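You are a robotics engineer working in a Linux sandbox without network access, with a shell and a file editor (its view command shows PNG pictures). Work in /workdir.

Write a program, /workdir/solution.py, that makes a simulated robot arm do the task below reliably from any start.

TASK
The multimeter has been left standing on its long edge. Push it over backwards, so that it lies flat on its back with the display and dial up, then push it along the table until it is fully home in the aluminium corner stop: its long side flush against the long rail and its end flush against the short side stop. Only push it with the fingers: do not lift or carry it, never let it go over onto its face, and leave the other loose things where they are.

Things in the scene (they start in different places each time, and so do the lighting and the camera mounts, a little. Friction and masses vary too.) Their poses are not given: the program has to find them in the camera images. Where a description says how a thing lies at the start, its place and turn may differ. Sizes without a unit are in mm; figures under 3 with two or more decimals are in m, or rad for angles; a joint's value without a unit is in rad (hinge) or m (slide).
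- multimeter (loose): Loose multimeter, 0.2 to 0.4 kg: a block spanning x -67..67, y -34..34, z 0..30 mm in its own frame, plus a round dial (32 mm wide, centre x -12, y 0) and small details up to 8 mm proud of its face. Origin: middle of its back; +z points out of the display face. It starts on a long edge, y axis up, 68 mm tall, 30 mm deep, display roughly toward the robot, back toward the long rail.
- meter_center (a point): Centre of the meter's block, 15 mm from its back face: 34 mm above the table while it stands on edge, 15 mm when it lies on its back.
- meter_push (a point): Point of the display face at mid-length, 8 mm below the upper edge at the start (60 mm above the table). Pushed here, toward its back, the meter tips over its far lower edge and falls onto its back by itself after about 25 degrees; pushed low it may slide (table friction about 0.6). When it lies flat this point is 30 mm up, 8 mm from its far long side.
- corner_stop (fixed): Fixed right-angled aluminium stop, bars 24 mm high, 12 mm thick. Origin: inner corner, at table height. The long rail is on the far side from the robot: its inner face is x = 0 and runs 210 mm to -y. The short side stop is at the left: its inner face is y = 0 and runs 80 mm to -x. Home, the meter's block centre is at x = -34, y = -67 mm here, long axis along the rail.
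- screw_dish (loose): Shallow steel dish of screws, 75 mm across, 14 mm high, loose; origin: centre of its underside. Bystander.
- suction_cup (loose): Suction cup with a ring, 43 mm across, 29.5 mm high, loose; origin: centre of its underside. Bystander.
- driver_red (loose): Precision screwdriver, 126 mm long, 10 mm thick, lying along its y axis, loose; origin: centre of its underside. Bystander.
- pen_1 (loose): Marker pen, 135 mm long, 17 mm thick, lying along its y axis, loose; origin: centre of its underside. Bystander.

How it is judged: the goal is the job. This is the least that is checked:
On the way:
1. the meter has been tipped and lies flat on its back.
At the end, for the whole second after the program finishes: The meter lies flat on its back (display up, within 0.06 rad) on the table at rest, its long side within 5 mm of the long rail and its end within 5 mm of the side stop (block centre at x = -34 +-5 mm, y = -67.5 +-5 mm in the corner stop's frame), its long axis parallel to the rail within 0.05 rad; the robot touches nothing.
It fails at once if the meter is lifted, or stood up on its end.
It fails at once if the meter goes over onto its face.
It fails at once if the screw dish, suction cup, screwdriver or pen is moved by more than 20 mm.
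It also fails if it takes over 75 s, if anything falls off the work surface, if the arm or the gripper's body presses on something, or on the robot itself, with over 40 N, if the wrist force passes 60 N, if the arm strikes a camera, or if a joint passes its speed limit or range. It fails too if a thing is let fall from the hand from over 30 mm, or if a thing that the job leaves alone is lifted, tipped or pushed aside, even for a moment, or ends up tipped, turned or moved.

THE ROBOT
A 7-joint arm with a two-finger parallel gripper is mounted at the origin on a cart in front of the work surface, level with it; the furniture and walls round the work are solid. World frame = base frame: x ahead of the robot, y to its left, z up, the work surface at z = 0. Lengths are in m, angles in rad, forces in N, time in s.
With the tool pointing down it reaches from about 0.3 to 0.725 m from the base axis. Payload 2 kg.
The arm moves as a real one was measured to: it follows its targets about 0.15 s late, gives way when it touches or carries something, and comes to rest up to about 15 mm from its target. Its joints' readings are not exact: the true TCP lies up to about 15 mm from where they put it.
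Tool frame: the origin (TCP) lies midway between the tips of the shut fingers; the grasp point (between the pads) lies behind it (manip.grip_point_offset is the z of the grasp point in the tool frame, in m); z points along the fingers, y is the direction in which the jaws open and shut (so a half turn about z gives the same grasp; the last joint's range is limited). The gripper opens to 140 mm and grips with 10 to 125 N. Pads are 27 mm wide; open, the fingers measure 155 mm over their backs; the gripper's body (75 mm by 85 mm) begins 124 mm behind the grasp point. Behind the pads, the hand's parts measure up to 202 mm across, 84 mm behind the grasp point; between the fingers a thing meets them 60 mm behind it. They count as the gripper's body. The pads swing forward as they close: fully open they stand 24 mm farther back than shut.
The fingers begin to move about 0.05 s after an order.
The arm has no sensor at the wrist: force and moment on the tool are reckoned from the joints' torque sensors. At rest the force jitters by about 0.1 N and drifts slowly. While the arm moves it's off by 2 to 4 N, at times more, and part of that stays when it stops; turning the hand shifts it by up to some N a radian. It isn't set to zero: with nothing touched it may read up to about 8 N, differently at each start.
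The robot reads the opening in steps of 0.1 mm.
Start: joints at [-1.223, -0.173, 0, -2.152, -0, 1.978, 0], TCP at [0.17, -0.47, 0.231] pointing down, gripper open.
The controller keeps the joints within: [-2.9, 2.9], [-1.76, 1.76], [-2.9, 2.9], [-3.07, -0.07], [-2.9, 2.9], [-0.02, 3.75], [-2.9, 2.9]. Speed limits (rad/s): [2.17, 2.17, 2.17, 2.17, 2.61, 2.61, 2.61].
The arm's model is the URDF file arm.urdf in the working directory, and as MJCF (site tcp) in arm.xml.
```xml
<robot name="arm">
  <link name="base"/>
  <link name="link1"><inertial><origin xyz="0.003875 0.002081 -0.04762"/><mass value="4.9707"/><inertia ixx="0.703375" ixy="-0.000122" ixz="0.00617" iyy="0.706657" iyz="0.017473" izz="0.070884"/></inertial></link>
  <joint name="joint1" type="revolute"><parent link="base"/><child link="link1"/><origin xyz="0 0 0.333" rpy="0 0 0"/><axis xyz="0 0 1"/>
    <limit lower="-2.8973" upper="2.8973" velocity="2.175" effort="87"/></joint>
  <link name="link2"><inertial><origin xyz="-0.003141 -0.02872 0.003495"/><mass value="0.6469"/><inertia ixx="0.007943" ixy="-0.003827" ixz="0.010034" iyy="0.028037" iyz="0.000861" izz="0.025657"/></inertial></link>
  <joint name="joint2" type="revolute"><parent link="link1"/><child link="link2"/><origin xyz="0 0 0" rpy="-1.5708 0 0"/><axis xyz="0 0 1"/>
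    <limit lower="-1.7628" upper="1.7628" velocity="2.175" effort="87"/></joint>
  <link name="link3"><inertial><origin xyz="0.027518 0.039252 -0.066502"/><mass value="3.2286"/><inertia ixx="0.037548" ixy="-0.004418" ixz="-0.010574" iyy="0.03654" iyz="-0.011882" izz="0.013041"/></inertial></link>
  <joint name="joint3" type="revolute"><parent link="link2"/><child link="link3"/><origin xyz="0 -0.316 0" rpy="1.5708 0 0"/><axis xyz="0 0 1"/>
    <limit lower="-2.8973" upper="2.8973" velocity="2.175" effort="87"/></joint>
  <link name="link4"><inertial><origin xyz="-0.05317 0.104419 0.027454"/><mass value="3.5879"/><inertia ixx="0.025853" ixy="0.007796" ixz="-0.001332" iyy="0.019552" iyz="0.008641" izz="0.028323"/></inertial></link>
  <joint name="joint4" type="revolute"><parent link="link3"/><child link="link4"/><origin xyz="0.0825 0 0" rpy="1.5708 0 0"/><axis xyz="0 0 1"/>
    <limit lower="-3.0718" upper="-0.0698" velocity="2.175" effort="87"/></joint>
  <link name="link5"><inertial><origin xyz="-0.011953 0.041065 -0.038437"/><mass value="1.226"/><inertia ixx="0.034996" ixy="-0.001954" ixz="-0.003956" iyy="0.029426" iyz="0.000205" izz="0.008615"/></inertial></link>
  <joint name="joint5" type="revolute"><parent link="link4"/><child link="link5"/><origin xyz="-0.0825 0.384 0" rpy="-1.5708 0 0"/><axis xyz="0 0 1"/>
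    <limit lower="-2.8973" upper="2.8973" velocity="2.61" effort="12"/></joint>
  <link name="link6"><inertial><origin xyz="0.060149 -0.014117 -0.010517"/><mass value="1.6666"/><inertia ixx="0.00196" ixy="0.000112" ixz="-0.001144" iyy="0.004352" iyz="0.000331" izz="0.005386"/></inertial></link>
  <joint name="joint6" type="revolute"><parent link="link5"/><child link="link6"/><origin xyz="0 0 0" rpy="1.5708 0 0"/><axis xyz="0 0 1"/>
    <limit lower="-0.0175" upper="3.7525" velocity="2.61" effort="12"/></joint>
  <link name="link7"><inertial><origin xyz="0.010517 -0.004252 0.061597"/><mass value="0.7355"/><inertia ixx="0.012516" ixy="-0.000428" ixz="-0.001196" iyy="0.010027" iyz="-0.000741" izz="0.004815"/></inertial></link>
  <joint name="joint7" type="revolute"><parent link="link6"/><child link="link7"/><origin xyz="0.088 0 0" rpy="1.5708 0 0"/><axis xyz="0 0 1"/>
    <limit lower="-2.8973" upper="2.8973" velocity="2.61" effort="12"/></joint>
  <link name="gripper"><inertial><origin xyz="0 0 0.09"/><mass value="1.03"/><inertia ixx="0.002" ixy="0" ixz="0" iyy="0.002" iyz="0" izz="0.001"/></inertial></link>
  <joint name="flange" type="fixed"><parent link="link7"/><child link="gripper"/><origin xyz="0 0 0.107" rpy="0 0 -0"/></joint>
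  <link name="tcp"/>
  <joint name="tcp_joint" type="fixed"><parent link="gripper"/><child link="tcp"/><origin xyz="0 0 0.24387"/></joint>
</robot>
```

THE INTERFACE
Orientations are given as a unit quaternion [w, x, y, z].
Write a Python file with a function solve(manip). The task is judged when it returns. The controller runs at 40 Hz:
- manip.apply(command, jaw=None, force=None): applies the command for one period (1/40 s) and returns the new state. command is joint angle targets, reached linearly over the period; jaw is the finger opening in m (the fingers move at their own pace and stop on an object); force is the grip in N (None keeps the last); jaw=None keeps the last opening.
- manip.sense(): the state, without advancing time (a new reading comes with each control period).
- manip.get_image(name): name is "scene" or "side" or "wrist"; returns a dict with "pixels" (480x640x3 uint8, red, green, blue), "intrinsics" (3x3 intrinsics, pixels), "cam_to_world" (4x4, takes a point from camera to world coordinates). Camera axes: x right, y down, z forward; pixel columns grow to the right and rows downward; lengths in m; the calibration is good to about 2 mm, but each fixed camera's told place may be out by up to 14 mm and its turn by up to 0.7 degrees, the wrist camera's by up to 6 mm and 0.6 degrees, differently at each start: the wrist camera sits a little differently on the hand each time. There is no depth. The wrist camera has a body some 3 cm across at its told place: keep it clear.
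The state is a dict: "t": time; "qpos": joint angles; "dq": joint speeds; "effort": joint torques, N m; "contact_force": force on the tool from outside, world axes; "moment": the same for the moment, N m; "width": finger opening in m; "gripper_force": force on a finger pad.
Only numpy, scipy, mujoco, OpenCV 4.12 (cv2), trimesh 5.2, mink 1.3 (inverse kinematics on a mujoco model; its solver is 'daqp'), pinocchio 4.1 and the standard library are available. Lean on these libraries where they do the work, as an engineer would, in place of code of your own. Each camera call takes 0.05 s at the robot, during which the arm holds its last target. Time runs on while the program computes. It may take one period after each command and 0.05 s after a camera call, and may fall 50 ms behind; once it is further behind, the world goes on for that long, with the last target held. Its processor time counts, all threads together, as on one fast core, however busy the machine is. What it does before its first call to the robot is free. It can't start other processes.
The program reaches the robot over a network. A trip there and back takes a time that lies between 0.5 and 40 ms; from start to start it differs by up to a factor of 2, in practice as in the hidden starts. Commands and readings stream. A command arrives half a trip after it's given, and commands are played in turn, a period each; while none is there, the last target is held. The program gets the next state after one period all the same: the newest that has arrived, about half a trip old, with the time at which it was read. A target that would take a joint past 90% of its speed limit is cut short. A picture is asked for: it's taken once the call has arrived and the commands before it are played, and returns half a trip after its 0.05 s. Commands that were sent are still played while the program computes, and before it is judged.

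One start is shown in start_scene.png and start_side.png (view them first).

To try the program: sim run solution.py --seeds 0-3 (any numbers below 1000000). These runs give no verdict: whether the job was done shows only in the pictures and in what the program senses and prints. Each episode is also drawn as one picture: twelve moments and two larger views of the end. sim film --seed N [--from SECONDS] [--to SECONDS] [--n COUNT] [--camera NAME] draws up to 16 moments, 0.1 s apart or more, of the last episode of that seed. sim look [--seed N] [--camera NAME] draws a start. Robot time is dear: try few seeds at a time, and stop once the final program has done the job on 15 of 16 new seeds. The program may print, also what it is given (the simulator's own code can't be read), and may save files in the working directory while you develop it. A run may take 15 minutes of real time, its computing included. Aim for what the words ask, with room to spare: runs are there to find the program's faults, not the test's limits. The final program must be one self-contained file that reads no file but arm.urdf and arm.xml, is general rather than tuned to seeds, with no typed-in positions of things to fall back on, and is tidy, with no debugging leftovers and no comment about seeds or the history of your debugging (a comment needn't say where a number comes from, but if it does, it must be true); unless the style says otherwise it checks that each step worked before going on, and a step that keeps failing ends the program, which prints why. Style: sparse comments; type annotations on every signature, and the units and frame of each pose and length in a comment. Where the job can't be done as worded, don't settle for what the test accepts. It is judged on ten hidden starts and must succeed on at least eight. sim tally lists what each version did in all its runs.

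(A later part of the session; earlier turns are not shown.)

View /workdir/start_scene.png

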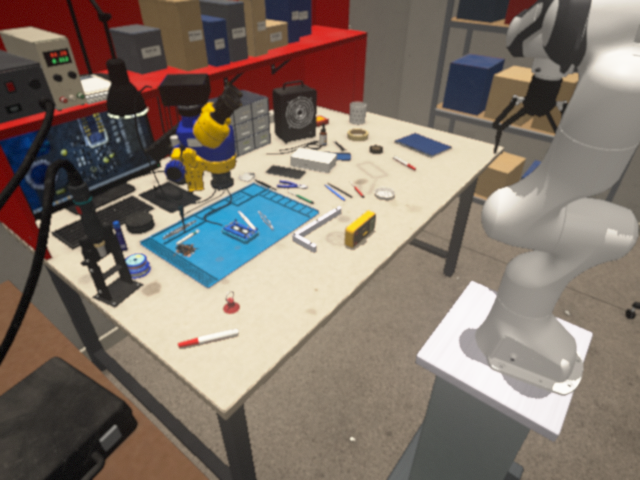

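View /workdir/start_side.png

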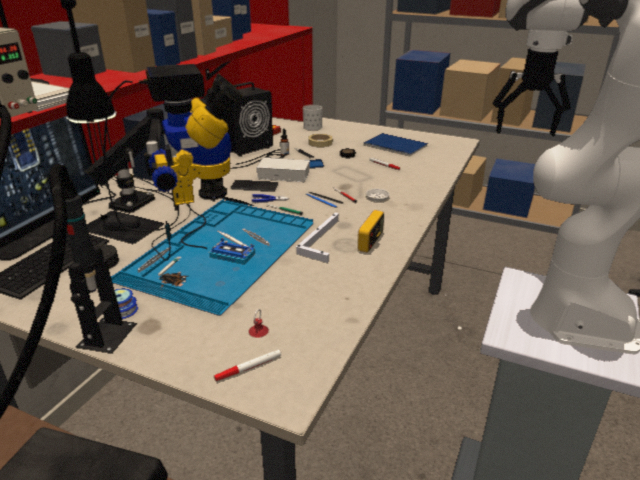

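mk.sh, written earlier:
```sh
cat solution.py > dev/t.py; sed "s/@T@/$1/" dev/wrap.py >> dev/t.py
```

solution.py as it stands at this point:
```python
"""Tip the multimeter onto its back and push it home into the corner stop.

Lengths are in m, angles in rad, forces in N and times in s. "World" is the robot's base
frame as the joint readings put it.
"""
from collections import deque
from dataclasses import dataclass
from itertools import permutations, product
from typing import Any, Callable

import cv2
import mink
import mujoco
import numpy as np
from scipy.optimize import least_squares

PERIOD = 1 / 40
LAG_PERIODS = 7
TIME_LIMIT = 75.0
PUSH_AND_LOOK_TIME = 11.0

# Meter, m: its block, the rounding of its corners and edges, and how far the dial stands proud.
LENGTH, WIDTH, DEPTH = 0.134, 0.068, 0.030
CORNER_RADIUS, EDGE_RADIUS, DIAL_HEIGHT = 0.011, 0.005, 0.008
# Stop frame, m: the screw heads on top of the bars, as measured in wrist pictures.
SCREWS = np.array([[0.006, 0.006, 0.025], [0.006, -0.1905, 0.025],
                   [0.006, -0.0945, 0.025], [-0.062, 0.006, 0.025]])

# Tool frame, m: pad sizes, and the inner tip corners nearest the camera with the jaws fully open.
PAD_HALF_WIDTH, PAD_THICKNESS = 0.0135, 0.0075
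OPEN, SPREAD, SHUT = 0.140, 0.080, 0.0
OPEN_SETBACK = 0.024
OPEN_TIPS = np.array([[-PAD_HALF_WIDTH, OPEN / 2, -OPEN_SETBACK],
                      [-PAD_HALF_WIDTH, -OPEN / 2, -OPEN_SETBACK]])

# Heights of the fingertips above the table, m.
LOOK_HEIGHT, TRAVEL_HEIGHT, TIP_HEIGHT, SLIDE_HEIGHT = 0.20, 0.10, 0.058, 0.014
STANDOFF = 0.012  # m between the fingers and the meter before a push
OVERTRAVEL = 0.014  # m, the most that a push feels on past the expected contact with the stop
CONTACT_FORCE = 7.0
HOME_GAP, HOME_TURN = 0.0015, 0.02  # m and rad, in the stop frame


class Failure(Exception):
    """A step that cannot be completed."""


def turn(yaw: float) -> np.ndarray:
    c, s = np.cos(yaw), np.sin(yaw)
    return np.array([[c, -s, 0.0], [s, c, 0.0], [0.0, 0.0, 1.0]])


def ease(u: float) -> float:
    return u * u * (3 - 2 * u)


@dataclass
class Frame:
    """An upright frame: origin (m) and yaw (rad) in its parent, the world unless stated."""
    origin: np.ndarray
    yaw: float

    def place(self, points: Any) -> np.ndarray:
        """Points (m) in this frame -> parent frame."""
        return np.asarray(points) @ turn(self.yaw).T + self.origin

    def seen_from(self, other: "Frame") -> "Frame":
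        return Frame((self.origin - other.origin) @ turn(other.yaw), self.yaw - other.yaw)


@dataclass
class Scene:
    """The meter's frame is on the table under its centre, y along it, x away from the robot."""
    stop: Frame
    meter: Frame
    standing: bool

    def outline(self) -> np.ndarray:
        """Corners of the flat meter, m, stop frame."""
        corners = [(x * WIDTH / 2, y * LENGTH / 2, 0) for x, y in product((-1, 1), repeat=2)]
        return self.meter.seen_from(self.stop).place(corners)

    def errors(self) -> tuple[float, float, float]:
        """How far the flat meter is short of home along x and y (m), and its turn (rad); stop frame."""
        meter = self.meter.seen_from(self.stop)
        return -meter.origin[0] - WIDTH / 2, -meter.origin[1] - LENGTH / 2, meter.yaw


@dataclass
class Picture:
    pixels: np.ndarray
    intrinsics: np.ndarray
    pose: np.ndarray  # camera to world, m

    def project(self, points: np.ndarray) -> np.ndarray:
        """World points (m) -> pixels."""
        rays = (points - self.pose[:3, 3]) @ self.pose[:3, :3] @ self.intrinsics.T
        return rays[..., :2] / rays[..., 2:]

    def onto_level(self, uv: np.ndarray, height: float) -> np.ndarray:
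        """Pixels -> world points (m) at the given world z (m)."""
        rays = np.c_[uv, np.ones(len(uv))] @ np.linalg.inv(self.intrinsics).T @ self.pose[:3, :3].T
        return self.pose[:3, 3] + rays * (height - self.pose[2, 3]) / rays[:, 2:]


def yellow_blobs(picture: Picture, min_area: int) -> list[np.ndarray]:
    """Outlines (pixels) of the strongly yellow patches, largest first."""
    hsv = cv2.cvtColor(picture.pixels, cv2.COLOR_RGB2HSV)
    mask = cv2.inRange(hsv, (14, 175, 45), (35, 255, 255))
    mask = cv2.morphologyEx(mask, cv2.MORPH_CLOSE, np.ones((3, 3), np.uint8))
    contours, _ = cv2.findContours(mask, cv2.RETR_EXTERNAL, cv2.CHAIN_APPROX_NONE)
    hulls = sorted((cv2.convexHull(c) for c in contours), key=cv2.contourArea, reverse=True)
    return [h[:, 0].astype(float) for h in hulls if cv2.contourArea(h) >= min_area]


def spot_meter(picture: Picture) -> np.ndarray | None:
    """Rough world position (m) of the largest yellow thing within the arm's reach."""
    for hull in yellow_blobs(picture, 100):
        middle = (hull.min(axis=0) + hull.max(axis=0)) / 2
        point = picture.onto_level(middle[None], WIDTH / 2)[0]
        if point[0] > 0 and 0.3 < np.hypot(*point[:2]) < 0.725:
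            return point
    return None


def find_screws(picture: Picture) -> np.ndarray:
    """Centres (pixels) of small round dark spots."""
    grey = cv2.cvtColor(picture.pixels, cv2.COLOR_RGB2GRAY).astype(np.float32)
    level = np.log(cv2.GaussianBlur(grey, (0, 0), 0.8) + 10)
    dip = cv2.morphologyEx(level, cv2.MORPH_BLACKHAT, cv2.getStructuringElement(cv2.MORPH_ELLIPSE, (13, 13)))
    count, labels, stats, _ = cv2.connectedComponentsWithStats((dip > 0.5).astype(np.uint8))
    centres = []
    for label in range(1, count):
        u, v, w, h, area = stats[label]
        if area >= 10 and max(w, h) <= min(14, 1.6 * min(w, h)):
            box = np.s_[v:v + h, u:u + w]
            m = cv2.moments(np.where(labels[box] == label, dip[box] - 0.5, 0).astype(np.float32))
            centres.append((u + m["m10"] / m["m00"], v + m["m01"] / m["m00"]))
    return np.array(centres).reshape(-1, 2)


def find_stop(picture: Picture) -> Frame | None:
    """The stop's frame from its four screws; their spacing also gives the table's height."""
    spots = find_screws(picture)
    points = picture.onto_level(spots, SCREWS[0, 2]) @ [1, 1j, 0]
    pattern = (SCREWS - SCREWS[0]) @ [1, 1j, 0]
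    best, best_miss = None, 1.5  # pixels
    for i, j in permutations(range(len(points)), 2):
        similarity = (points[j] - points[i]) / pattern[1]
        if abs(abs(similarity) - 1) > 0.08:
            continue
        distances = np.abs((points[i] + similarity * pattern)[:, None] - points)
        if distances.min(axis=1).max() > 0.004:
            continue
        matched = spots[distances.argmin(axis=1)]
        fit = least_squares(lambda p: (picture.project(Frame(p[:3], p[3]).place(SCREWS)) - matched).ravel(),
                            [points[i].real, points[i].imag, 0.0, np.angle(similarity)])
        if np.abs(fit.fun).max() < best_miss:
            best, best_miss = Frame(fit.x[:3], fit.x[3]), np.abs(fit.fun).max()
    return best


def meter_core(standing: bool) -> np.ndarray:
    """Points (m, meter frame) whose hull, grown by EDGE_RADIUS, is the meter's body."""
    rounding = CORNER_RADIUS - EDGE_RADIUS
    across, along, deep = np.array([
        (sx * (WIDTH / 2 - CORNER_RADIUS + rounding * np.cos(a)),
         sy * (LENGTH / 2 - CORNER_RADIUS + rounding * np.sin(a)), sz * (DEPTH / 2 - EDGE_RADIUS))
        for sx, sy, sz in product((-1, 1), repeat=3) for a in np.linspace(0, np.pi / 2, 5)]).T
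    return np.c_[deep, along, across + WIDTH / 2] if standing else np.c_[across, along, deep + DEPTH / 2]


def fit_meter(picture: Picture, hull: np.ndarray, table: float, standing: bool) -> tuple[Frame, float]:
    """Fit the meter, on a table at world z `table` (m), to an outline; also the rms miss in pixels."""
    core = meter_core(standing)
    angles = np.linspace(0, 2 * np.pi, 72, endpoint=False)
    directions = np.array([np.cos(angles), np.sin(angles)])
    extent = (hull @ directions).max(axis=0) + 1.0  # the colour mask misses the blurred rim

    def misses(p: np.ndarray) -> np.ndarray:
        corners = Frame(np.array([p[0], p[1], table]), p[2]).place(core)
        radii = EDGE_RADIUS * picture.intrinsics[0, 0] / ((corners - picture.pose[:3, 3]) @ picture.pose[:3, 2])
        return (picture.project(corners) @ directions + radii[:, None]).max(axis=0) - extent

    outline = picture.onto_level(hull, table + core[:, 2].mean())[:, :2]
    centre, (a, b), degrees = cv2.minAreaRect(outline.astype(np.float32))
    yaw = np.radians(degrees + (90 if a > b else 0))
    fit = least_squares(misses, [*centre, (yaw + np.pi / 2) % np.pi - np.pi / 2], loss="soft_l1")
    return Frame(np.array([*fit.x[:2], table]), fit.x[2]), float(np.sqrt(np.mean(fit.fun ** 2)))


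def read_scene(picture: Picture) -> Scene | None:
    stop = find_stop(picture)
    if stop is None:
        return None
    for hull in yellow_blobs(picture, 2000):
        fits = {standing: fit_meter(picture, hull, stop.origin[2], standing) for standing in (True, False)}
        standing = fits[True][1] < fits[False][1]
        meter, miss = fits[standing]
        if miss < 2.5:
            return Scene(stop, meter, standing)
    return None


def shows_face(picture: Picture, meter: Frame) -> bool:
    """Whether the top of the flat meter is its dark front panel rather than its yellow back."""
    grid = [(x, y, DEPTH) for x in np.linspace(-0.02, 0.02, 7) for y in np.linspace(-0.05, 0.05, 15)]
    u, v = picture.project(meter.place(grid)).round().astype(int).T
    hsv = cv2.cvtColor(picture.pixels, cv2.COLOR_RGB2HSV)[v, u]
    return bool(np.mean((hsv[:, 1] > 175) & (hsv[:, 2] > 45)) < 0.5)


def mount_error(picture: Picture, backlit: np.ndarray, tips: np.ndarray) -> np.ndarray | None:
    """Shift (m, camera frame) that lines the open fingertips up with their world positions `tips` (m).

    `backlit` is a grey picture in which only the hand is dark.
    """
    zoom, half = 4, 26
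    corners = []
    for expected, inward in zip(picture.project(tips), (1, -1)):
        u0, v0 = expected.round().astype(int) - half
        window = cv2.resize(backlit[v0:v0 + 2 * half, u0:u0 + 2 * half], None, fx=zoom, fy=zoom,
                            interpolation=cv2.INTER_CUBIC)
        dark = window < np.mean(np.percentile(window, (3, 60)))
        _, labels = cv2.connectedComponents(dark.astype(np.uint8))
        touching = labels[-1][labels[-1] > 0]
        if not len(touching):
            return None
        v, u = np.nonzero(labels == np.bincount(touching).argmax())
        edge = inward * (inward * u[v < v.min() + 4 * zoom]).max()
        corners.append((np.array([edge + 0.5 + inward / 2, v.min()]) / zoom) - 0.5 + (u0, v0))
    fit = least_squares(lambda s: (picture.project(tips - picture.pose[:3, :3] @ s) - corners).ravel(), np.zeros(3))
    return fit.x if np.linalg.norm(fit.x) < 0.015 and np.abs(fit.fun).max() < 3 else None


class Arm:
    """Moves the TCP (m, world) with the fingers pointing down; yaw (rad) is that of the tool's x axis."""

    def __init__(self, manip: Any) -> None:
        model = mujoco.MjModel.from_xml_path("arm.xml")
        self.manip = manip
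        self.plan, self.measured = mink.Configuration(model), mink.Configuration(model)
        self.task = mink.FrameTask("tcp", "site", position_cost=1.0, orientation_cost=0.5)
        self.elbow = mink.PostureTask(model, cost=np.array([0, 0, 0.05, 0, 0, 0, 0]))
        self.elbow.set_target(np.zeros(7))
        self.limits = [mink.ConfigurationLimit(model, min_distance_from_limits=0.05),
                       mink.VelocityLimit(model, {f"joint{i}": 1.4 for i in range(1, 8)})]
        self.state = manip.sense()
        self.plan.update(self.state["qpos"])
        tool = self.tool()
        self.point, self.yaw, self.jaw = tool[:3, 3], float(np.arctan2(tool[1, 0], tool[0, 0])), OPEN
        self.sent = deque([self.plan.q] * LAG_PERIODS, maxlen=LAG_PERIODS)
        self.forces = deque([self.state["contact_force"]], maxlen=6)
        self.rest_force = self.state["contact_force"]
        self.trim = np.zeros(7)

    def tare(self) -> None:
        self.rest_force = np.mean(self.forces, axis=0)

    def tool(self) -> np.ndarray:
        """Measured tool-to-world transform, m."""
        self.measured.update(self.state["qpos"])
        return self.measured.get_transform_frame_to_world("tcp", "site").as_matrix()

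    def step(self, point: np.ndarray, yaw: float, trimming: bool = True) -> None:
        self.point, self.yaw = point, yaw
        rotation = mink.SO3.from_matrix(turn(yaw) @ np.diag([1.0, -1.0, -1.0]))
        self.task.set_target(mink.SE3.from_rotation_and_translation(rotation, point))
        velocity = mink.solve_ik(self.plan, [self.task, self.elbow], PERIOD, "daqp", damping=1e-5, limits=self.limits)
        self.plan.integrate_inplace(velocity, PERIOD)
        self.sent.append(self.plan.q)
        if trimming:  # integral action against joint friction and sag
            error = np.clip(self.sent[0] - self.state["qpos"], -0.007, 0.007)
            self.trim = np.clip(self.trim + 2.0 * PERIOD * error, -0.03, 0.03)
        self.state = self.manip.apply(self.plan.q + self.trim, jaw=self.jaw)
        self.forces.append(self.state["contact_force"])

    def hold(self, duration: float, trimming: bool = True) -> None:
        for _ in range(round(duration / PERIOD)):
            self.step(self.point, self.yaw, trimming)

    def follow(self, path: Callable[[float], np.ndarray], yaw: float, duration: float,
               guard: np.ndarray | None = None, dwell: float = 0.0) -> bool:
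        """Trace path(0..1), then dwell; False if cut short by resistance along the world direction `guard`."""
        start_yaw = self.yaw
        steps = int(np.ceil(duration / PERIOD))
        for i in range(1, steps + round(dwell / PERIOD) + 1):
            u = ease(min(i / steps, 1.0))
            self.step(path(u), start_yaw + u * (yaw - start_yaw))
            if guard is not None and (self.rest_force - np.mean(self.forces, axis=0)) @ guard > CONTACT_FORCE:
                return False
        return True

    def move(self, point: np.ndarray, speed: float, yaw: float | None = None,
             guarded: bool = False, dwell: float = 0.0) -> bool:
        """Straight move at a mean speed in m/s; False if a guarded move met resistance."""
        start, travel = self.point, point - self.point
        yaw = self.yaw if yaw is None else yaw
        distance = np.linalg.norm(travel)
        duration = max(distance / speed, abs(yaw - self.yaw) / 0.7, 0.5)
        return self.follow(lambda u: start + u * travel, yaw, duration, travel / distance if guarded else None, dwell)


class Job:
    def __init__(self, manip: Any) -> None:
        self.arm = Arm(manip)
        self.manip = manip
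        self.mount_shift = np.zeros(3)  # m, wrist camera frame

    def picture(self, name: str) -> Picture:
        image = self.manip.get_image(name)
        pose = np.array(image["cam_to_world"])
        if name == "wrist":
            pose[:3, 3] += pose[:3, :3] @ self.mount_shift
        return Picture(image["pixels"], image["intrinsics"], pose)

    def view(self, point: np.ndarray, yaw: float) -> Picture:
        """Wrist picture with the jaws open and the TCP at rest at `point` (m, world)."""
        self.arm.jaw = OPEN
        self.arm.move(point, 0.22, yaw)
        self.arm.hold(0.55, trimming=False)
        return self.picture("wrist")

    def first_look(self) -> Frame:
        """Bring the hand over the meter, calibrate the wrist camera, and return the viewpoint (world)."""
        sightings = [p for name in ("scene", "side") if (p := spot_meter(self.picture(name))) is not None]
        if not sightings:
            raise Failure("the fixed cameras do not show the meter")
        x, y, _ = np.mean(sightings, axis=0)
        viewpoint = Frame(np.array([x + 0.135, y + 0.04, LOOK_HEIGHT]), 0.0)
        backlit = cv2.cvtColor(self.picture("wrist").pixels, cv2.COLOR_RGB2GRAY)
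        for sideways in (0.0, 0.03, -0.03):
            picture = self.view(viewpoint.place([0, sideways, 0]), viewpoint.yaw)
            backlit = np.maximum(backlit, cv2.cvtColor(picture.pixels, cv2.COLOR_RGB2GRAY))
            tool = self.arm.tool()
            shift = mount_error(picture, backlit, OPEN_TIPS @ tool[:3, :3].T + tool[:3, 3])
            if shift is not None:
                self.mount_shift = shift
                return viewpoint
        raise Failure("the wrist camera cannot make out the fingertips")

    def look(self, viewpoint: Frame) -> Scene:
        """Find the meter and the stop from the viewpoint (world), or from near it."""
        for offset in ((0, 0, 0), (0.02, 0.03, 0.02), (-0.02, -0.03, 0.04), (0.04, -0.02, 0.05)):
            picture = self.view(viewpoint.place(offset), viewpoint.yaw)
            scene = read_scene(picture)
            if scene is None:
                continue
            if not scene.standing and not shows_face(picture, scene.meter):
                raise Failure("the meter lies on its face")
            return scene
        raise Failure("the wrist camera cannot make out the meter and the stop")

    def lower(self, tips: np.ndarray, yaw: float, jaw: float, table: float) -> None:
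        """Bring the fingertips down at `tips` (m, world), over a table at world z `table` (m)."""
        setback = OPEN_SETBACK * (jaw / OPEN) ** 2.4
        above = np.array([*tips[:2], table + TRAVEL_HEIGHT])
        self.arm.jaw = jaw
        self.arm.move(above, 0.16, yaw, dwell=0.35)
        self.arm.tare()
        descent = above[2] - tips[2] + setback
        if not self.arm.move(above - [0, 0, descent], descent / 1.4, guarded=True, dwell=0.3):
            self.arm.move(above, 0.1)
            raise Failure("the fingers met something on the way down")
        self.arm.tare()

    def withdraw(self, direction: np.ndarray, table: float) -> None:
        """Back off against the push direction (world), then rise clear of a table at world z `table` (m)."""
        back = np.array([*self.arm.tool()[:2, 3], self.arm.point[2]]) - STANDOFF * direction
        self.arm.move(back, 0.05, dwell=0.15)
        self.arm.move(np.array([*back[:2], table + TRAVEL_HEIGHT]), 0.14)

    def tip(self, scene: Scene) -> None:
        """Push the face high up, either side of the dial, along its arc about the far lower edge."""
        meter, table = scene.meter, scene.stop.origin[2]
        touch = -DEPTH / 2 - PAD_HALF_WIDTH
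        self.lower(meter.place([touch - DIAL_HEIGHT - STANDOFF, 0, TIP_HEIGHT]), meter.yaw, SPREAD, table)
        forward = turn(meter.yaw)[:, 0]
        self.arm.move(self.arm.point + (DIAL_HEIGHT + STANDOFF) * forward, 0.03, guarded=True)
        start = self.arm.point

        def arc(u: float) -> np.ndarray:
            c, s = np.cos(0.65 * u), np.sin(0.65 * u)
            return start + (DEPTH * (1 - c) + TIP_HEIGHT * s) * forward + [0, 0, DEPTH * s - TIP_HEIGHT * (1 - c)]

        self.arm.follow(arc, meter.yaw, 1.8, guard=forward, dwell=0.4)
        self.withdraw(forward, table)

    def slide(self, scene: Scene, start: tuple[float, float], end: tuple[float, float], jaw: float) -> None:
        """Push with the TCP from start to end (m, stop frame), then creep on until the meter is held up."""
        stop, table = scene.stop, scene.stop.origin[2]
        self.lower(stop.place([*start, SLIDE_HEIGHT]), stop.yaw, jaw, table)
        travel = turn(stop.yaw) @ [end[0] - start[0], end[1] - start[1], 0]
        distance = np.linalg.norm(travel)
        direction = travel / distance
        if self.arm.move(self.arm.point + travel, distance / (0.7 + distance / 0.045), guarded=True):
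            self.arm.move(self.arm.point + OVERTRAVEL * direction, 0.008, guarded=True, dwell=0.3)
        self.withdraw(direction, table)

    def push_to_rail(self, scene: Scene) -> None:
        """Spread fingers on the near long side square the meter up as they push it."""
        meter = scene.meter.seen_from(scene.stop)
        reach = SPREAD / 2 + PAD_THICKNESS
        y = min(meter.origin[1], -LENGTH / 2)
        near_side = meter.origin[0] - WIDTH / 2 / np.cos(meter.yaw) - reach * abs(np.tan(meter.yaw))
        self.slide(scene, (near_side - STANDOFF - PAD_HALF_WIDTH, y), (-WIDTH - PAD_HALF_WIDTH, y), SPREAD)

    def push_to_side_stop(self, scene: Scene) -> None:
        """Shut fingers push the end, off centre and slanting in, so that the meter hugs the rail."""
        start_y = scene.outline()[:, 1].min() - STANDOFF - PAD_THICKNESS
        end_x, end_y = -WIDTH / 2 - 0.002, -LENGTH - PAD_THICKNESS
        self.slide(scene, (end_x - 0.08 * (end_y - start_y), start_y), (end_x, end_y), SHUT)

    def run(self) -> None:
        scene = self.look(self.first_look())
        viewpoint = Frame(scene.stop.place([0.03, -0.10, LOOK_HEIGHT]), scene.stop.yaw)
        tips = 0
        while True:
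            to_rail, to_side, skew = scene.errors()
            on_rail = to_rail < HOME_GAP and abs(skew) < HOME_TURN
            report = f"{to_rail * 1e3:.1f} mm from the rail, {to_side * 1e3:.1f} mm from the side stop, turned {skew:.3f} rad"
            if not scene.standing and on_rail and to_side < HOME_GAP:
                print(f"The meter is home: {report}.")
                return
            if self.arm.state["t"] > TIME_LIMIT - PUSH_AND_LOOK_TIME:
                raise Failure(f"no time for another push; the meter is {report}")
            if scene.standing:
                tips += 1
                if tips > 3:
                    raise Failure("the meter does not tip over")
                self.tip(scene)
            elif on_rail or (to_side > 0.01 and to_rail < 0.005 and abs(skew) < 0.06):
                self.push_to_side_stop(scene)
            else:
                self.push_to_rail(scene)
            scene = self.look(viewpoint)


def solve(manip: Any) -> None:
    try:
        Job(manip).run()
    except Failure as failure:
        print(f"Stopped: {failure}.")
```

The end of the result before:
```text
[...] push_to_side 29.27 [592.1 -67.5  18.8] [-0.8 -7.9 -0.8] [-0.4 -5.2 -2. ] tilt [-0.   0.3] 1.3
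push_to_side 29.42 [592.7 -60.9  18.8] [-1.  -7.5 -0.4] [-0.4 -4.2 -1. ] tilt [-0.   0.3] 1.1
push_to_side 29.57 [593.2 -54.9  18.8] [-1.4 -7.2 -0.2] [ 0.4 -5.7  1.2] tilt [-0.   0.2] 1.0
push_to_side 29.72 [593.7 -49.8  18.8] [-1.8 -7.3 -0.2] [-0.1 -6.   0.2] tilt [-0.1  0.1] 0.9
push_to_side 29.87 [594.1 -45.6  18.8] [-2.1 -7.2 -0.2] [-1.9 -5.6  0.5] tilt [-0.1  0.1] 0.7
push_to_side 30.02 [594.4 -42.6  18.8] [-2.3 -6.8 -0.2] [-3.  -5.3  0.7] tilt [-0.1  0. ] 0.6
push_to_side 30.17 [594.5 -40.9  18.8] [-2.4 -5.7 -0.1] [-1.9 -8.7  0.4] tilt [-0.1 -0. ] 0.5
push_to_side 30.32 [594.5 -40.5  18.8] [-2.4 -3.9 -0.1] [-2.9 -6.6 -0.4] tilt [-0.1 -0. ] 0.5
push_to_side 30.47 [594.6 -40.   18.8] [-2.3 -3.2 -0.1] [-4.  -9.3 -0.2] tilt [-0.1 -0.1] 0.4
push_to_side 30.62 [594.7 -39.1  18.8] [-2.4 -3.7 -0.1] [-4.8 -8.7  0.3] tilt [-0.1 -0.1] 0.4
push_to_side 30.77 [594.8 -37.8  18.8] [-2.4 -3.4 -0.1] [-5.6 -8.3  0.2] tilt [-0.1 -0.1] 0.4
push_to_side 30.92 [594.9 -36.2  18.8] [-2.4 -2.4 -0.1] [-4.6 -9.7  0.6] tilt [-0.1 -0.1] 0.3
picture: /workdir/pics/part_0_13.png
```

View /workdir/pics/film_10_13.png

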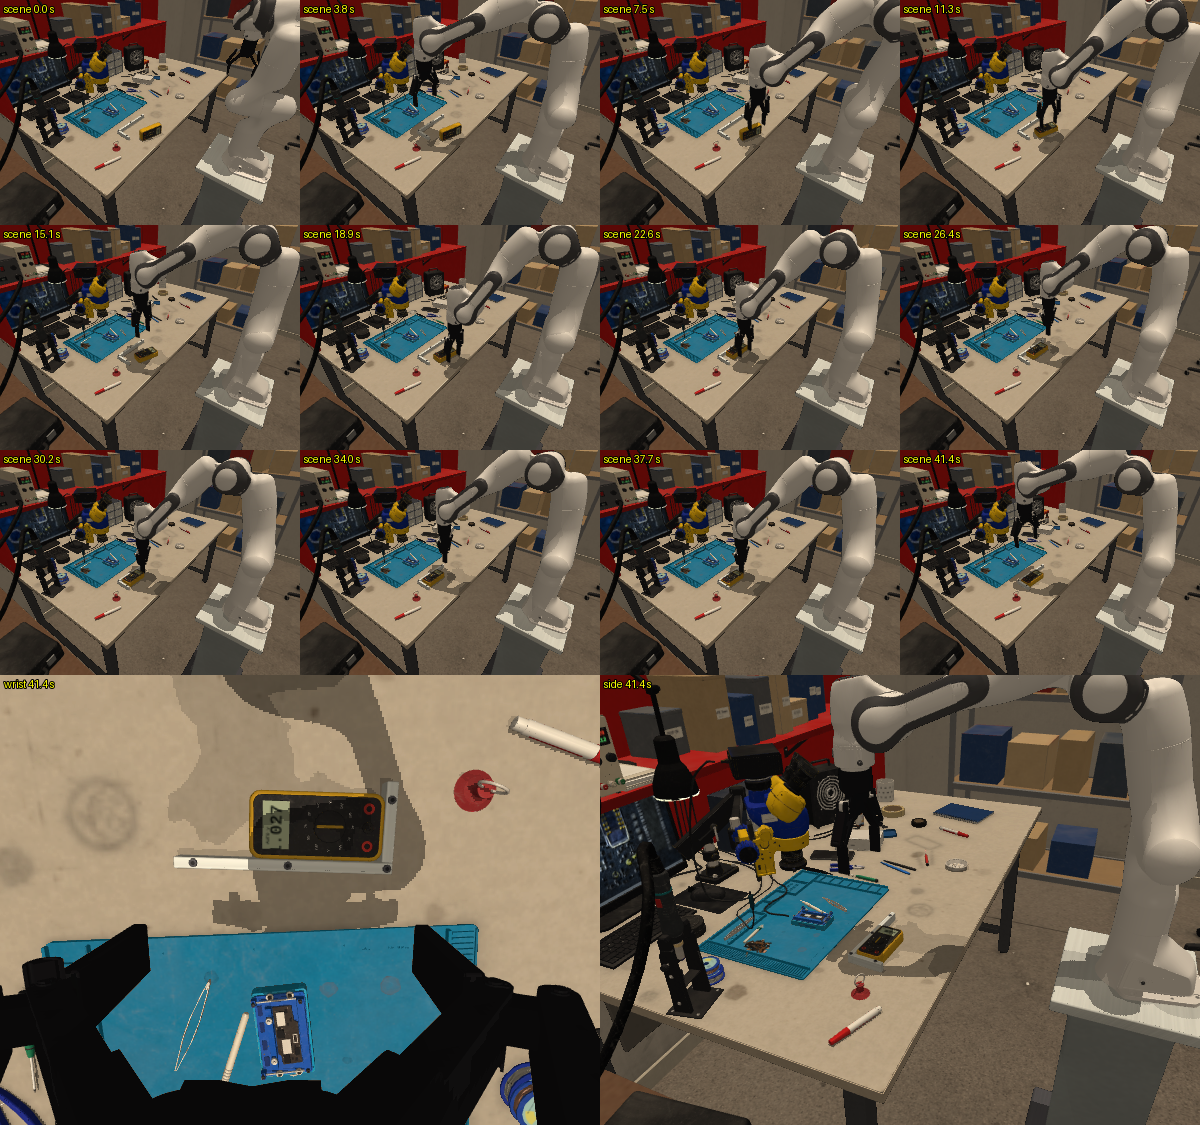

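```bash
cd /workdir; python - <<'E'
s=open('solution.py').read()
def R(a,b,n=1):
    global s
    assert s.count(a)==n,a
    s=s.replace(a,b)
R("PUSH_AND_LOOK_TIME = 11.0","PUSH_AND_LOOK_TIME = 13.0\nMAX_TRIES = 3")
R("OVERTRAVEL = 0.014","BACK_OFF = 0.022  # m that the fingers retreat after a push\nOVERTRAVEL = 0.016")
R("CONTACT_FORCE = 7.0\nHOME_GAP, HOME_TURN = 0.0015, 0.02","CONTACT_FORCE = 10.0\nHOME_GAP, HOME_TURN = 0.0015, 0.012")
R('''        back = np.array([*self.arm.tool()[:2, 3], self.arm.point[2]]) - STANDOFF * direction
        self.arm.move(back, 0.05, dwell=0.15)
        self.arm.move(np.array([*back[:2], table + TRAVEL_HEIGHT]), 0.14)
''','''        back = np.array([*self.arm.tool()[:2, 3], self.arm.point[2]]) - BACK_OFF * direction
        self.arm.move(back, 0.05, dwell=0.2)
        self.arm.move(np.array([*back[:2], table + TRAVEL_HEIGHT]) - STANDOFF * direction, 0.12)
''')
a=s.index("        tips = 0\n");b=s.index("\n\ndef solve")
s=s[:a]+'''        tries = Counter()
        while True:
            to_rail, to_side, skew = scene.errors()
            where = "still standing" if scene.standing else (
                f"{to_rail * 1e3:.1f} mm from the rail, {to_side * 1e3:.1f} mm from the side stop, turned {skew:.3f} rad")
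            if scene.standing:
                push = self.tip
            elif to_side > HOME_GAP and to_rail < NEAR_GAP and abs(skew) < NEAR_TURN:
                push = self.push_to_side_stop
            elif to_rail > HOME_GAP or abs(skew) > HOME_TURN:
                push = self.push_to_rail
            else:
                print(f"The meter is home: {where}.")
                return
            tries[push] += 1
            if tries[push] > MAX_TRIES:
                raise Failure(f"{push.__name__} keeps failing; the meter is {where}")
            if self.arm.state["t"] > TIME_LIMIT - PUSH_AND_LOOK_TIME:
                raise Failure(f"no time for another push; the meter is {where}")
            push(scene)
            scene = self.look(viewpoint)
'''+s[b:]
R("import deque","import Counter, deque")
R("0.0015, 0.012  # m and rad, in the stop frame\n","0.0015, 0.012  # m and rad, stop frame: counts as flush\nNEAR_GAP, NEAR_TURN = 0.005, 0.05  # m and rad, stop frame: close enough to slide along the rail\n")
open('solution.py','w').write(s)
E
rm dev/run_*; sh dev/mk.sh False; sim run dev/t.py --seeds 100-105
```

```text
seed 100: ran (35.2 s)
  peaks (forces smoothed over 0.04 s; joint_speed as a share of its limit): {'wrist_N': 11.24, 'joint_speed': 0.58}
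  printed:
    t=4.7 stop [0.63   0.004  0.0075] -0.17 meter [-132.1114 -112.4642] 0.154 True
    t=13.7 stop [0.6302 0.0031 0.0054] -0.172 meter [ -83.9329 -105.3054] 0.153 False
    t=24.2 stop [0.6303 0.0034 0.0051] -0.172 meter [ -34.4296 -111.0293] -0.009 False
    t=33.8 stop [0.6301 0.0033 0.0058] -0.172 meter [-33.8152 -67.0617] -0.002 False
    The meter is home: -0.2 mm from the rail, 0.1 mm from the side stop, turned -0.002 rad.
    mount [-0.0007 -0.004  -0.001 ]
    -0.0254
seed 101: ran (35.7 s)
  peaks (forces smoothed over 0.04 s; joint_speed as a share of its limit): {'wrist_N': 12.87, 'joint_speed': 0.56}
  printed:
    t=4.7 stop [0.5957 0.0385 0.007 ] 0.016 meter [-144.1    -102.4941] -0.091 True
    t=13.8 stop [0.5956 0.0372 0.0042] 0.013 meter [ -96.4854 -107.3004] -0.087 False
    t=24.7 stop [0.5956 0.0375 0.0042] 0.014 meter [ -34.0915 -104.533 ] 0.0 False
    t=34.3 stop [0.5956 0.0375 0.0046] 0.014 meter [-34.7949 -67.3252] 0.002 False
    The meter is home: 0.8 mm from the rail, 0.3 mm from the side stop, turned 0.002 rad.
    mount [-0.0017 -0.0036  0.0009]
    -0.0303
seed 102: ran (34.85 s)
  peaks (forces smoothed over 0.04 s; joint_speed as a share of its limit): {'wrist_N': 10.58, 'joint_speed': 0.54}
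  printed:
    t=4.7 stop [0.5858 0.0762 0.0049] -0.075 meter [-136.9236 -131.8727] 0.034 True
    t=13.7 stop [0.5858 0.0755 0.0043] -0.078 meter [ -87.865  -130.7328] 0.029 False
    t=23.7 stop [0.5858 0.0757 0.0044] -0.077 meter [ -34.0386 -132.3299] -0.002 False
    t=33.5 stop [0.5857 0.0758 0.0045] -0.077 meter [-33.9992 -66.9877] -0.002 False
    The meter is home: -0.0 mm from the rail, -0.0 mm from the side stop, turned -0.002 rad.
    mount [-0.0007  0.0033 -0.0046]
    -0.0437
seed 103: ran (36.38 s)
  peaks (forces smoothed over 0.04 s; joint_speed as a share of its limit): {'wrist_N': 14.4, 'joint_speed': 0.48}
  printed:
    t=4.4 stop [ 0.6068 -0.0304  0.0039] 0.088 meter [-134.7825 -154.0849] 0.087 True
    t=13.4 stop [ 0.6066 -0.0305  0.0052] 0.085 meter [ -84.6991 -150.6973] 0.089 False
    t=24.2 stop [ 0.6065 -0.0302  0.0052] 0.085 meter [ -34.2246 -154.2947] -0.0 False
    t=35.0 stop [ 0.6065 -0.0303  0.0054] 0.085 meter [-33.9111 -66.8872] -0.001 False
    The meter is home: -0.1 mm from the rail, -0.1 mm from the side stop, turned -0.001 rad.
    mount [-0.0038 -0.0027 -0.0013]
    -0.0526
seed 104: ran (35.46 s)
  peaks (forces smoothed over 0.04 s; joint_speed as a share of its limit): {'wrist_N': 12.13, 'joint_speed': 0.58}
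  printed:
    t=4.9 stop [0.6268 0.0915 0.0069] -0.129 meter [-142.583  -113.0261] -0.061 True
    t=13.9 stop [0.6266 0.0907 0.006 ] -0.131 meter [ -93.5276 -116.2751] -0.062 False
    t=24.7 stop [0.6268 0.091  0.0054] -0.131 meter [ -34.1605 -116.581 ] 0.001 False
    t=34.1 stop [0.6265 0.0908 0.0058] -0.13 meter [-33.8946 -67.5322] -0.003 False
    The meter is home: -0.1 mm from the rail, 0.5 mm from the side stop, turned -0.003 rad.
    mount [ 0.0001 -0.0033  0.0003]
    -0.0382
seed 105: ran (36.85 s)
  peaks (forces smoothed over 0.04 s; joint_speed as a share of its limit): {'wrist_N': 12.48, 'joint_speed': 0.57}
  printed:
    t=5.0 stop [0.5974 0.188  0.0041] -0.003 meter [-143.0812 -146.5375] 0.014 True
    t=14.1 stop [0.5977 0.1874 0.0038] -0.008 meter [ -93.378 -146.656] 0.013 False
    t=24.8 stop [0.5977 0.1878 0.0042] -0.007 meter [ -34.3626 -147.4552] -0.005 False
    t=35.5 stop [0.5978 0.1874 0.0047] -0.008 meter [-34.069 -66.952] -0.001 False
    The meter is home: 0.1 mm from the rail, -0.0 mm from the side stop, turned -0.001 rad.
    mount [-0.0062  0.0004  0.0008]
    -0.0350
seed 100 drawn, picture: /workdir/pics/film_16_100.png
seed 101 drawn, picture: /workdir/pics/film_16_101.png
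seed 102 drawn, picture: /workdir/pics/film_16_102.png
seed 103 drawn, picture: /workdir/pics/film_16_103.png
seed 104 drawn, picture: /workdir/pics/film_16_104.png
seed 105 drawn, picture: /workdir/pics/film_16_105.png
6 run
```

```bash
cd /workdir; cat > dev/e.py <<'E'
import sys;sys.path.insert(0,'.')
from solution import *
import pickle,glob
np.set_printoptions(precision=1,suppress=True,linewidth=200)
rng=np.random.default_rng(0);tiles=[]
aug={'dark':lambda p:p*.5,'bright':lambda p:p*1.5,'warm':lambda p:p*[1.1,.95,.75],'cold':lambda p:p*[.85,1,1.2],'noise':lambda p:p+rng.normal(0,6,p.shape),'blur':lambda p:cv2.GaussianBlur(p,(0,0),1.3),'haze':lambda p:p*.95+10}
bad={k:[0,0,0,0] for k in aug}
for f in sorted(glob.glob('dev/run_*')):
    log,pics=pickle.load(open(f,'rb'));W=[Picture(*p[1:4]) for p in pics if p[0]=='wrist']
    S=[read_scene(p) for p in W[2:]];tab=S[-1].stop.origin[2]
    out=[]
    for tag,sb in(('push_to_rail',.0063),('push_to_side_stop',0)):
        L=[l for l in log if l[0]==tag];z=np.array([l[3][2,3]+sb-tab for l in L])*1e3
        out+=[tag,'z min/max',z.min().round(1),z.max().round(1),'rise in last 1.5s',(z[-1]-z[-60:].min()).round(1),'dF',L[-1][4]-L[0][4]]
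    print(*out)
    print('  coarse err',[(spot_meter(Picture(*p[1:4]))-S[0].meter.origin)[:2]*1e3 for p in pics[:2]], 'top row',[yellow_blobs(p,2000)[0][:,1].min() for p in W[2:4]],'miss',[round(fit_meter(p,yellow_blobs(p,2000)[0],tab,s)[1],1) for p in W[2:4] for s in(True,False)])
    tiles.append(np.hstack([W[2].pixels,W[3].pixels,W[-1].pixels])[::2,::2,::-1])
    for k,a in aug.items():
        A=lambda p:Picture(np.clip(a(p.pixels.astype('f4')),0,255).astype('u1'),p.intrinsics,p.pose)
        for p,s in zip(W[2:],S):
            r=read_scene(A(p))
            if r is None or r.standing!=s.standing or (not r.standing and not shows_face(A(p),r.meter)): bad[k][0]+=1
            else: bad[k][1]=max(bad[k][1],round(1e3*np.abs(np.subtract(r.errors(),s.errors())[:2]).max(),1))
        bad[k][2]+=sum(spot_meter(A(Picture(*p[1:4]))) is None for p in pics[:2])
        T=[p for p in pics if p[0]=='wrist'][1][5]
        g=np.maximum(*[cv2.cvtColor(A(w).pixels,7) for w in W[:2]]);g0=np.maximum(*[cv2.cvtColor(w.pixels,7) for w in W[:2]])
        tp=OPEN_TIPS@T[:3,:3].T+T[:3,3];m=mount_error(W[1],g,tp)
        bad[k][3]=max(bad[k][3],99 if m is None else round(np.linalg.norm(m-mount_error(W[1],g0,tp))*1e3,1))
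print(bad);cv2.imwrite('dev/o.png',np.hstack([np.vstack(tiles[:3]),np.vstack(tiles[3:6])]))
E
python dev/e.py; sim film --seed 103 --from 8 --to 33 --n 16 --camera side
```

View /workdir/dev/o.png

```text
push_to_rail z min/max 9.1 15.7 rise in last 1.5s 0.6 dF [-9.1 -1.   0.6] push_to_side_stop z min/max 11.2 13.7 rise in last 1.5s 0.2 dF [ -0.9 -12.6  -0.7]
  coarse err [array([ 7. , -5.7]), array([ 2.5, 26.2])] top row [np.float64(33.0), np.float64(57.0)] miss [0.8, 9.4, 10.0, 0.6]
push_to_rail z min/max 8.9 15.7 rise in last 1.5s 0.6 dF [-11.   -3.8   0.3] push_to_side_stop z min/max 11.4 13.9 rise in last 1.5s 0.1 dF [ -2.8 -10.3  -0.6]
  coarse err [array([ 8.9, 22.6]), array([ 4.1, -2.4])] top row [np.float64(23.0), np.float64(45.0)] miss [1.1, 9.2, 10.0, 0.4]
push_to_rail z min/max 9.1 15.3 rise in last 1.5s 0.5 dF [-11.4  -2.2   3.2] push_to_side_stop z min/max 12.2 15.4 rise in last 1.5s 0.2 dF [ -1.6 -11.3   0. ]
  coarse err [array([ 19.1, -21.4]), array([-10. ,   4.7])] top row [np.float64(26.0), np.float64(45.0)] miss [1.0, 9.1, 10.2, 0.3]
push_to_rail z min/max 9.4 16.3 rise in last 1.5s 0.6 dF [-10.4   0.1   3.1] push_to_side_stop z min/max 12.0 13.9 rise in last 1.5s 0.0 dF [ -5.7 -10.1   3. ]
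  coarse err [array([-0.9,  8. ]), array([-11.2,  10.1])] top row [np.float64(33.0), np.float64(48.0)] miss [0.7, 10.0, 10.0, 0.5]
push_to_rail z min/max 9.7 16.0 rise in last 1.5s 1.0 dF [-10.5  -0.8  -0.7] push_to_side_stop z min/max 12.9 13.6 rise in last 1.5s 0.6 dF [ -3.8 -10.8  -1.1]
  coarse err [array([-9.8, 26.4]), array([  5.9, -21.7])] top row [np.float64(31.0), np.float64(51.0)] miss [1.2, 9.3, 10.5, 0.3]
push_to_rail z min/max 8.9 15.5 rise in last 1.5s 0.6 dF [-9.2 -5.5  2.1] push_to_side_stop z min/max 11.3 15.5 rise in last 1.5s 0.1 dF [  0.3 -12.6   4. ]
  coarse err [array([0.2, 3.8]), array([ 12.3, -22.6])] top row [np.float64(21.0), np.float64(57.0)] miss [1.0, 10.2, 9.8, 0.5]
{'dark': [3, np.float64(0.5), 0, 0], 'bright': [0, np.float64(0.2), 1, np.float64(0.2)], 'warm': [0, np.float64(0.4), 0, 0], 'cold': [5, np.float64(0.3), 2, 0], 'noise': [0, np.float64(0.4), 0, np.float64(0.1)], 'blur': [5, np.float64(0.3), 0, np.float64(0.2)], 'haze': [3, np.float64(0.4), 0, 0]}
picture: /workdir/pics/part_1_103.png
```

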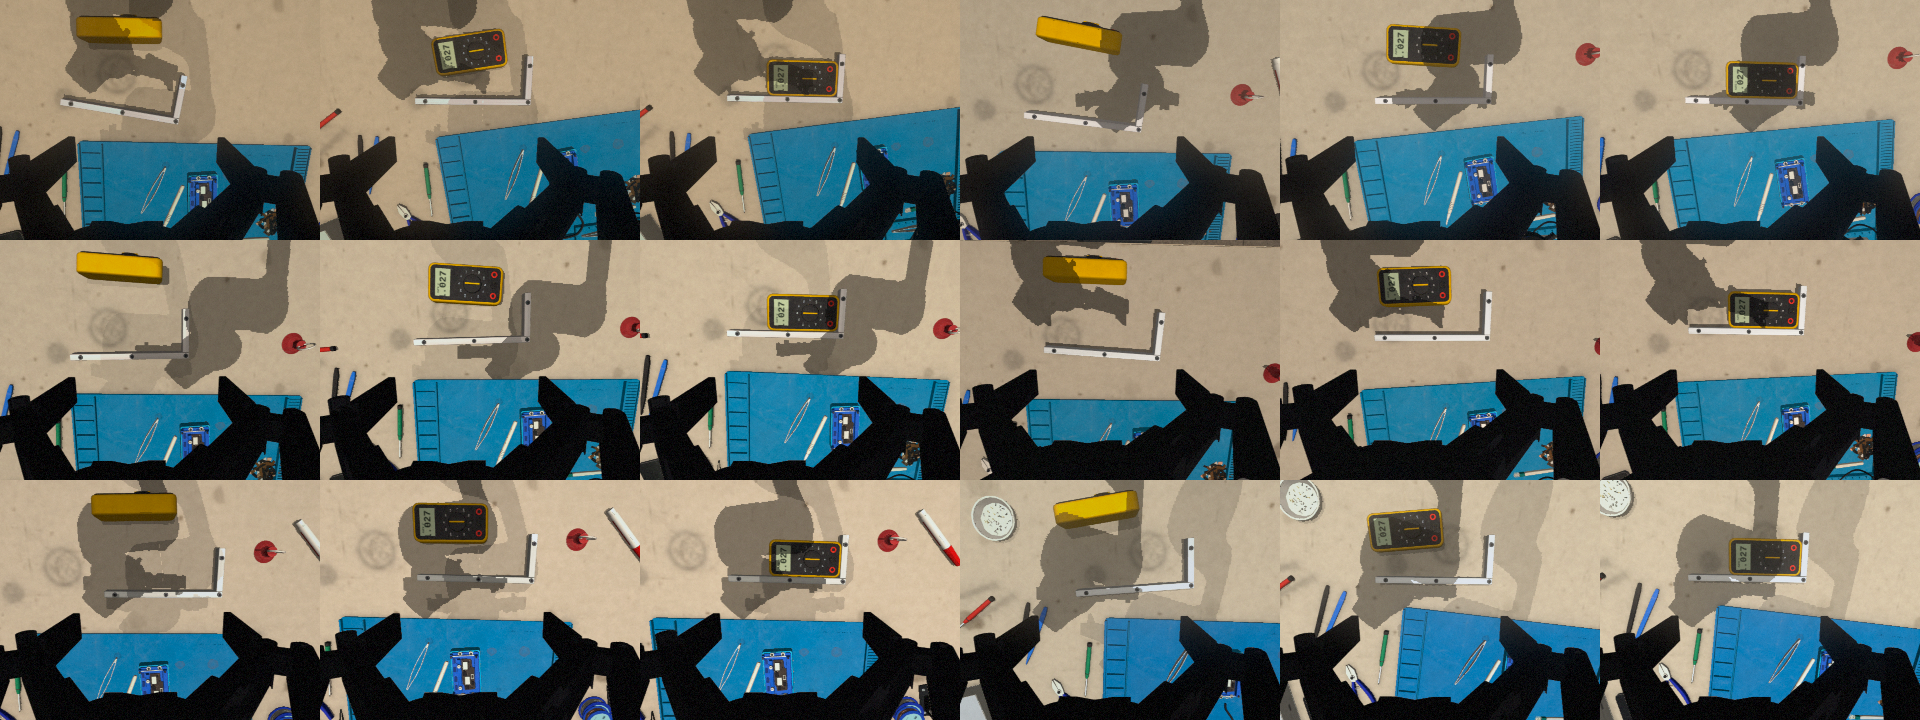

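```bash
cd /workdir; sed -i "s/: bad\[k\]\[0\]+=1/: bad[k][0]+=1;print('   FAIL',k,'stop',find_stop(A(p)) is not None,r is not None,s.standing,[int(cv2.contourArea(h.astype('f4'))) for h in yellow_blobs(A(p),300)])/" dev/e.py; python dev/e.py | grep FAIL
```

```text
   FAIL dark stop True False True [6947]
   FAIL dark stop True False True [6658]
   FAIL blur stop False False False [10831]
   FAIL cold stop True False False [7633]
   FAIL blur stop False False False [11160]
   FAIL blur stop False False False [10187]
   FAIL blur stop False False False [7605]
   FAIL haze stop False False False [10352]
   FAIL haze stop True False False [7937]
   FAIL dark stop True False True [6736]
   FAIL cold stop True False True [7736]
   FAIL cold stop True False False [9950]
   FAIL cold stop True False False [4044, 398]
   FAIL cold stop True False False [6403]
   FAIL blur stop True False False [8943]
   FAIL haze stop True False False [9186]
```

```bash
cd /workdir; python - <<'E'
s=open('solution.py').read()
def R(a,b,n=1):
    global s
    assert s.count(a)==n,a
    s=s.replace(a,b)
R('''def yellow_blobs(picture: Picture, min_area: int) -> list[np.ndarray]:
    """Outlines (pixels) of the strongly yellow patches, largest first."""
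    hsv = cv2.cvtColor(picture.pixels, cv2.COLOR_RGB2HSV)
    mask = cv2.inRange(hsv, (14, 175, 45), (35, 255, 255))
    mask = cv2.morphologyEx(mask, cv2.MORPH_CLOSE, np.ones((3, 3), np.uint8))
''','''def yellow_mask(picture: Picture, cut: tuple[int, int]) -> np.ndarray:
    return cv2.inRange(cv2.cvtColor(picture.pixels, cv2.COLOR_RGB2HSV), (14, *cut), (38, 255, 255))


def yellow_blobs(picture: Picture, cut: tuple[int, int], min_area: int) -> list[np.ndarray]:
    """Outlines (pixels) of the yellow patches, largest first."""
    mask = cv2.morphologyEx(yellow_mask(picture, cut), cv2.MORPH_CLOSE, np.ones((3, 3), np.uint8))
''')
R('''    for hull in yellow_blobs(picture, 100):
''','''    for hull in (hull for cut in YELLOW_CUTS for hull in yellow_blobs(picture, cut, 100)):
''')
R('''    count, labels, stats, _ = cv2.connectedComponentsWithStats((dip > 0.5).astype(np.uint8))
    centres = []
    for label in range(1, count):
        u, v, w, h, area = stats[label]
        if area >= 10 and max(w, h) <= min(14, 1.6 * min(w, h)):
            box = np.s_[v:v + h, u:u + w]
            m = cv2.moments(np.where(labels[box] == label, dip[box] - 0.5, 0).astype(np.float32))
            centres.append((u + m["m10"] / m["m00"], v + m["m01"] / m["m00"]))
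''','''    centres = []
    for cut in (0.5, 0.8, 0.3):
        count, labels, stats, _ = cv2.connectedComponentsWithStats((dip > cut).astype(np.uint8))
        for label in range(1, count):
            u, v, w, h, area = stats[label]
            if area >= 10 and max(w, h) <= min(14, 1.6 * min(w, h)):
                box = np.s_[v:v + h, u:u + w]
                m = cv2.moments(np.where(labels[box] == label, dip[box] - cut, 0).astype(np.float32))
                centre = np.array([u + m["m10"] / m["m00"], v + m["m01"] / m["m00"]])
                if all(np.linalg.norm(centre - other) > 3 for other in centres):
                    centres.append(centre)
''')
R('''    for hull in yellow_blobs(picture, 2000):
        fits = {standing: fit_meter(picture, hull, stop.origin[2], standing) for standing in (True, False)}
        standing = fits[True][1] < fits[False][1]
        meter, miss = fits[standing]
        if miss < 2.5:
            return Scene(stop, meter, standing)
    return None
''','''    best, best_miss = None, 2.5  # pixels
    for cut, standing in product(YELLOW_CUTS, (True, False)):
        for hull in yellow_blobs(picture, cut, 2000):
            meter, miss = fit_meter(picture, hull, stop.origin[2], standing)
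            if miss < best_miss:
                best, best_miss = Scene(stop, meter, standing), miss
    return best
''')
R('''    hsv = cv2.cvtColor(picture.pixels, cv2.COLOR_RGB2HSV)[v, u]
    return bool(np.mean((hsv[:, 1] > 175) & (hsv[:, 2] > 45)) < 0.5)
''','''    return bool(np.mean(yellow_mask(picture, YELLOW_CUTS[0])[v, u] > 0) < 0.5)
''')
R("# Stop frame, m: the screw","YELLOW_CUTS = ((175, 45), (150, 25), (120, 40))  # least saturation and value of its case, 0..255\n# Stop frame, m: the screw")
R("= 0.20, 0.10,","= 0.21, 0.10,")
R("x + 0.135","x + 0.13")
R("[0.03, -0.10, LOOK","[0.02, -0.10, LOOK")
open('solution.py','w').write(s)
E
sed -i 's/yellow_blobs(p,2000)/yellow_blobs(p,YELLOW_CUTS[0],2000)/g; s/yellow_blobs(A(p),300)/yellow_blobs(A(p),YELLOW_CUTS[1],300)/' dev/e.py; time python dev/e.py | grep -E "FAIL|dark"; python - <<'E'
from solution import *
import pickle,glob,time
for f in glob.glob('dev/run_*'):
    log,pics=pickle.load(open(f,'rb'));t=time.time();s=read_scene(Picture(*pics[-1][1:4]));print(np.round(s.errors(),4),round(time.time()-t,3))
E
```

```text
{'dark': [0, np.float64(0.5), 0, 0], 'bright': [0, np.float64(0.2), 0, np.float64(0.2)], 'warm': [0, np.float64(0.4), 0, 0], 'cold': [0, np.float64(0.3), 0, 0], 'noise': [0, np.float64(0.4), 0, np.float64(0.1)], 'blur': [0, np.float64(0.2), 0, np.float64(0.2)], 'haze': [0, np.float64(0.3), 0, 0]}
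[-0.0001  0.0002 -0.0017] 0.043
[0.0008 0.0003 0.004 ] 0.055
[ 0.      0.0001 -0.0015] 0.041
[ 0.      0.     -0.0014] 0.047
[ 0.     0.    -0.002] 0.066
[-0.0001  0.0004 -0.0011] 0.039

real	0m15.585s
user	0m16.943s
sys	0m2.867s
```

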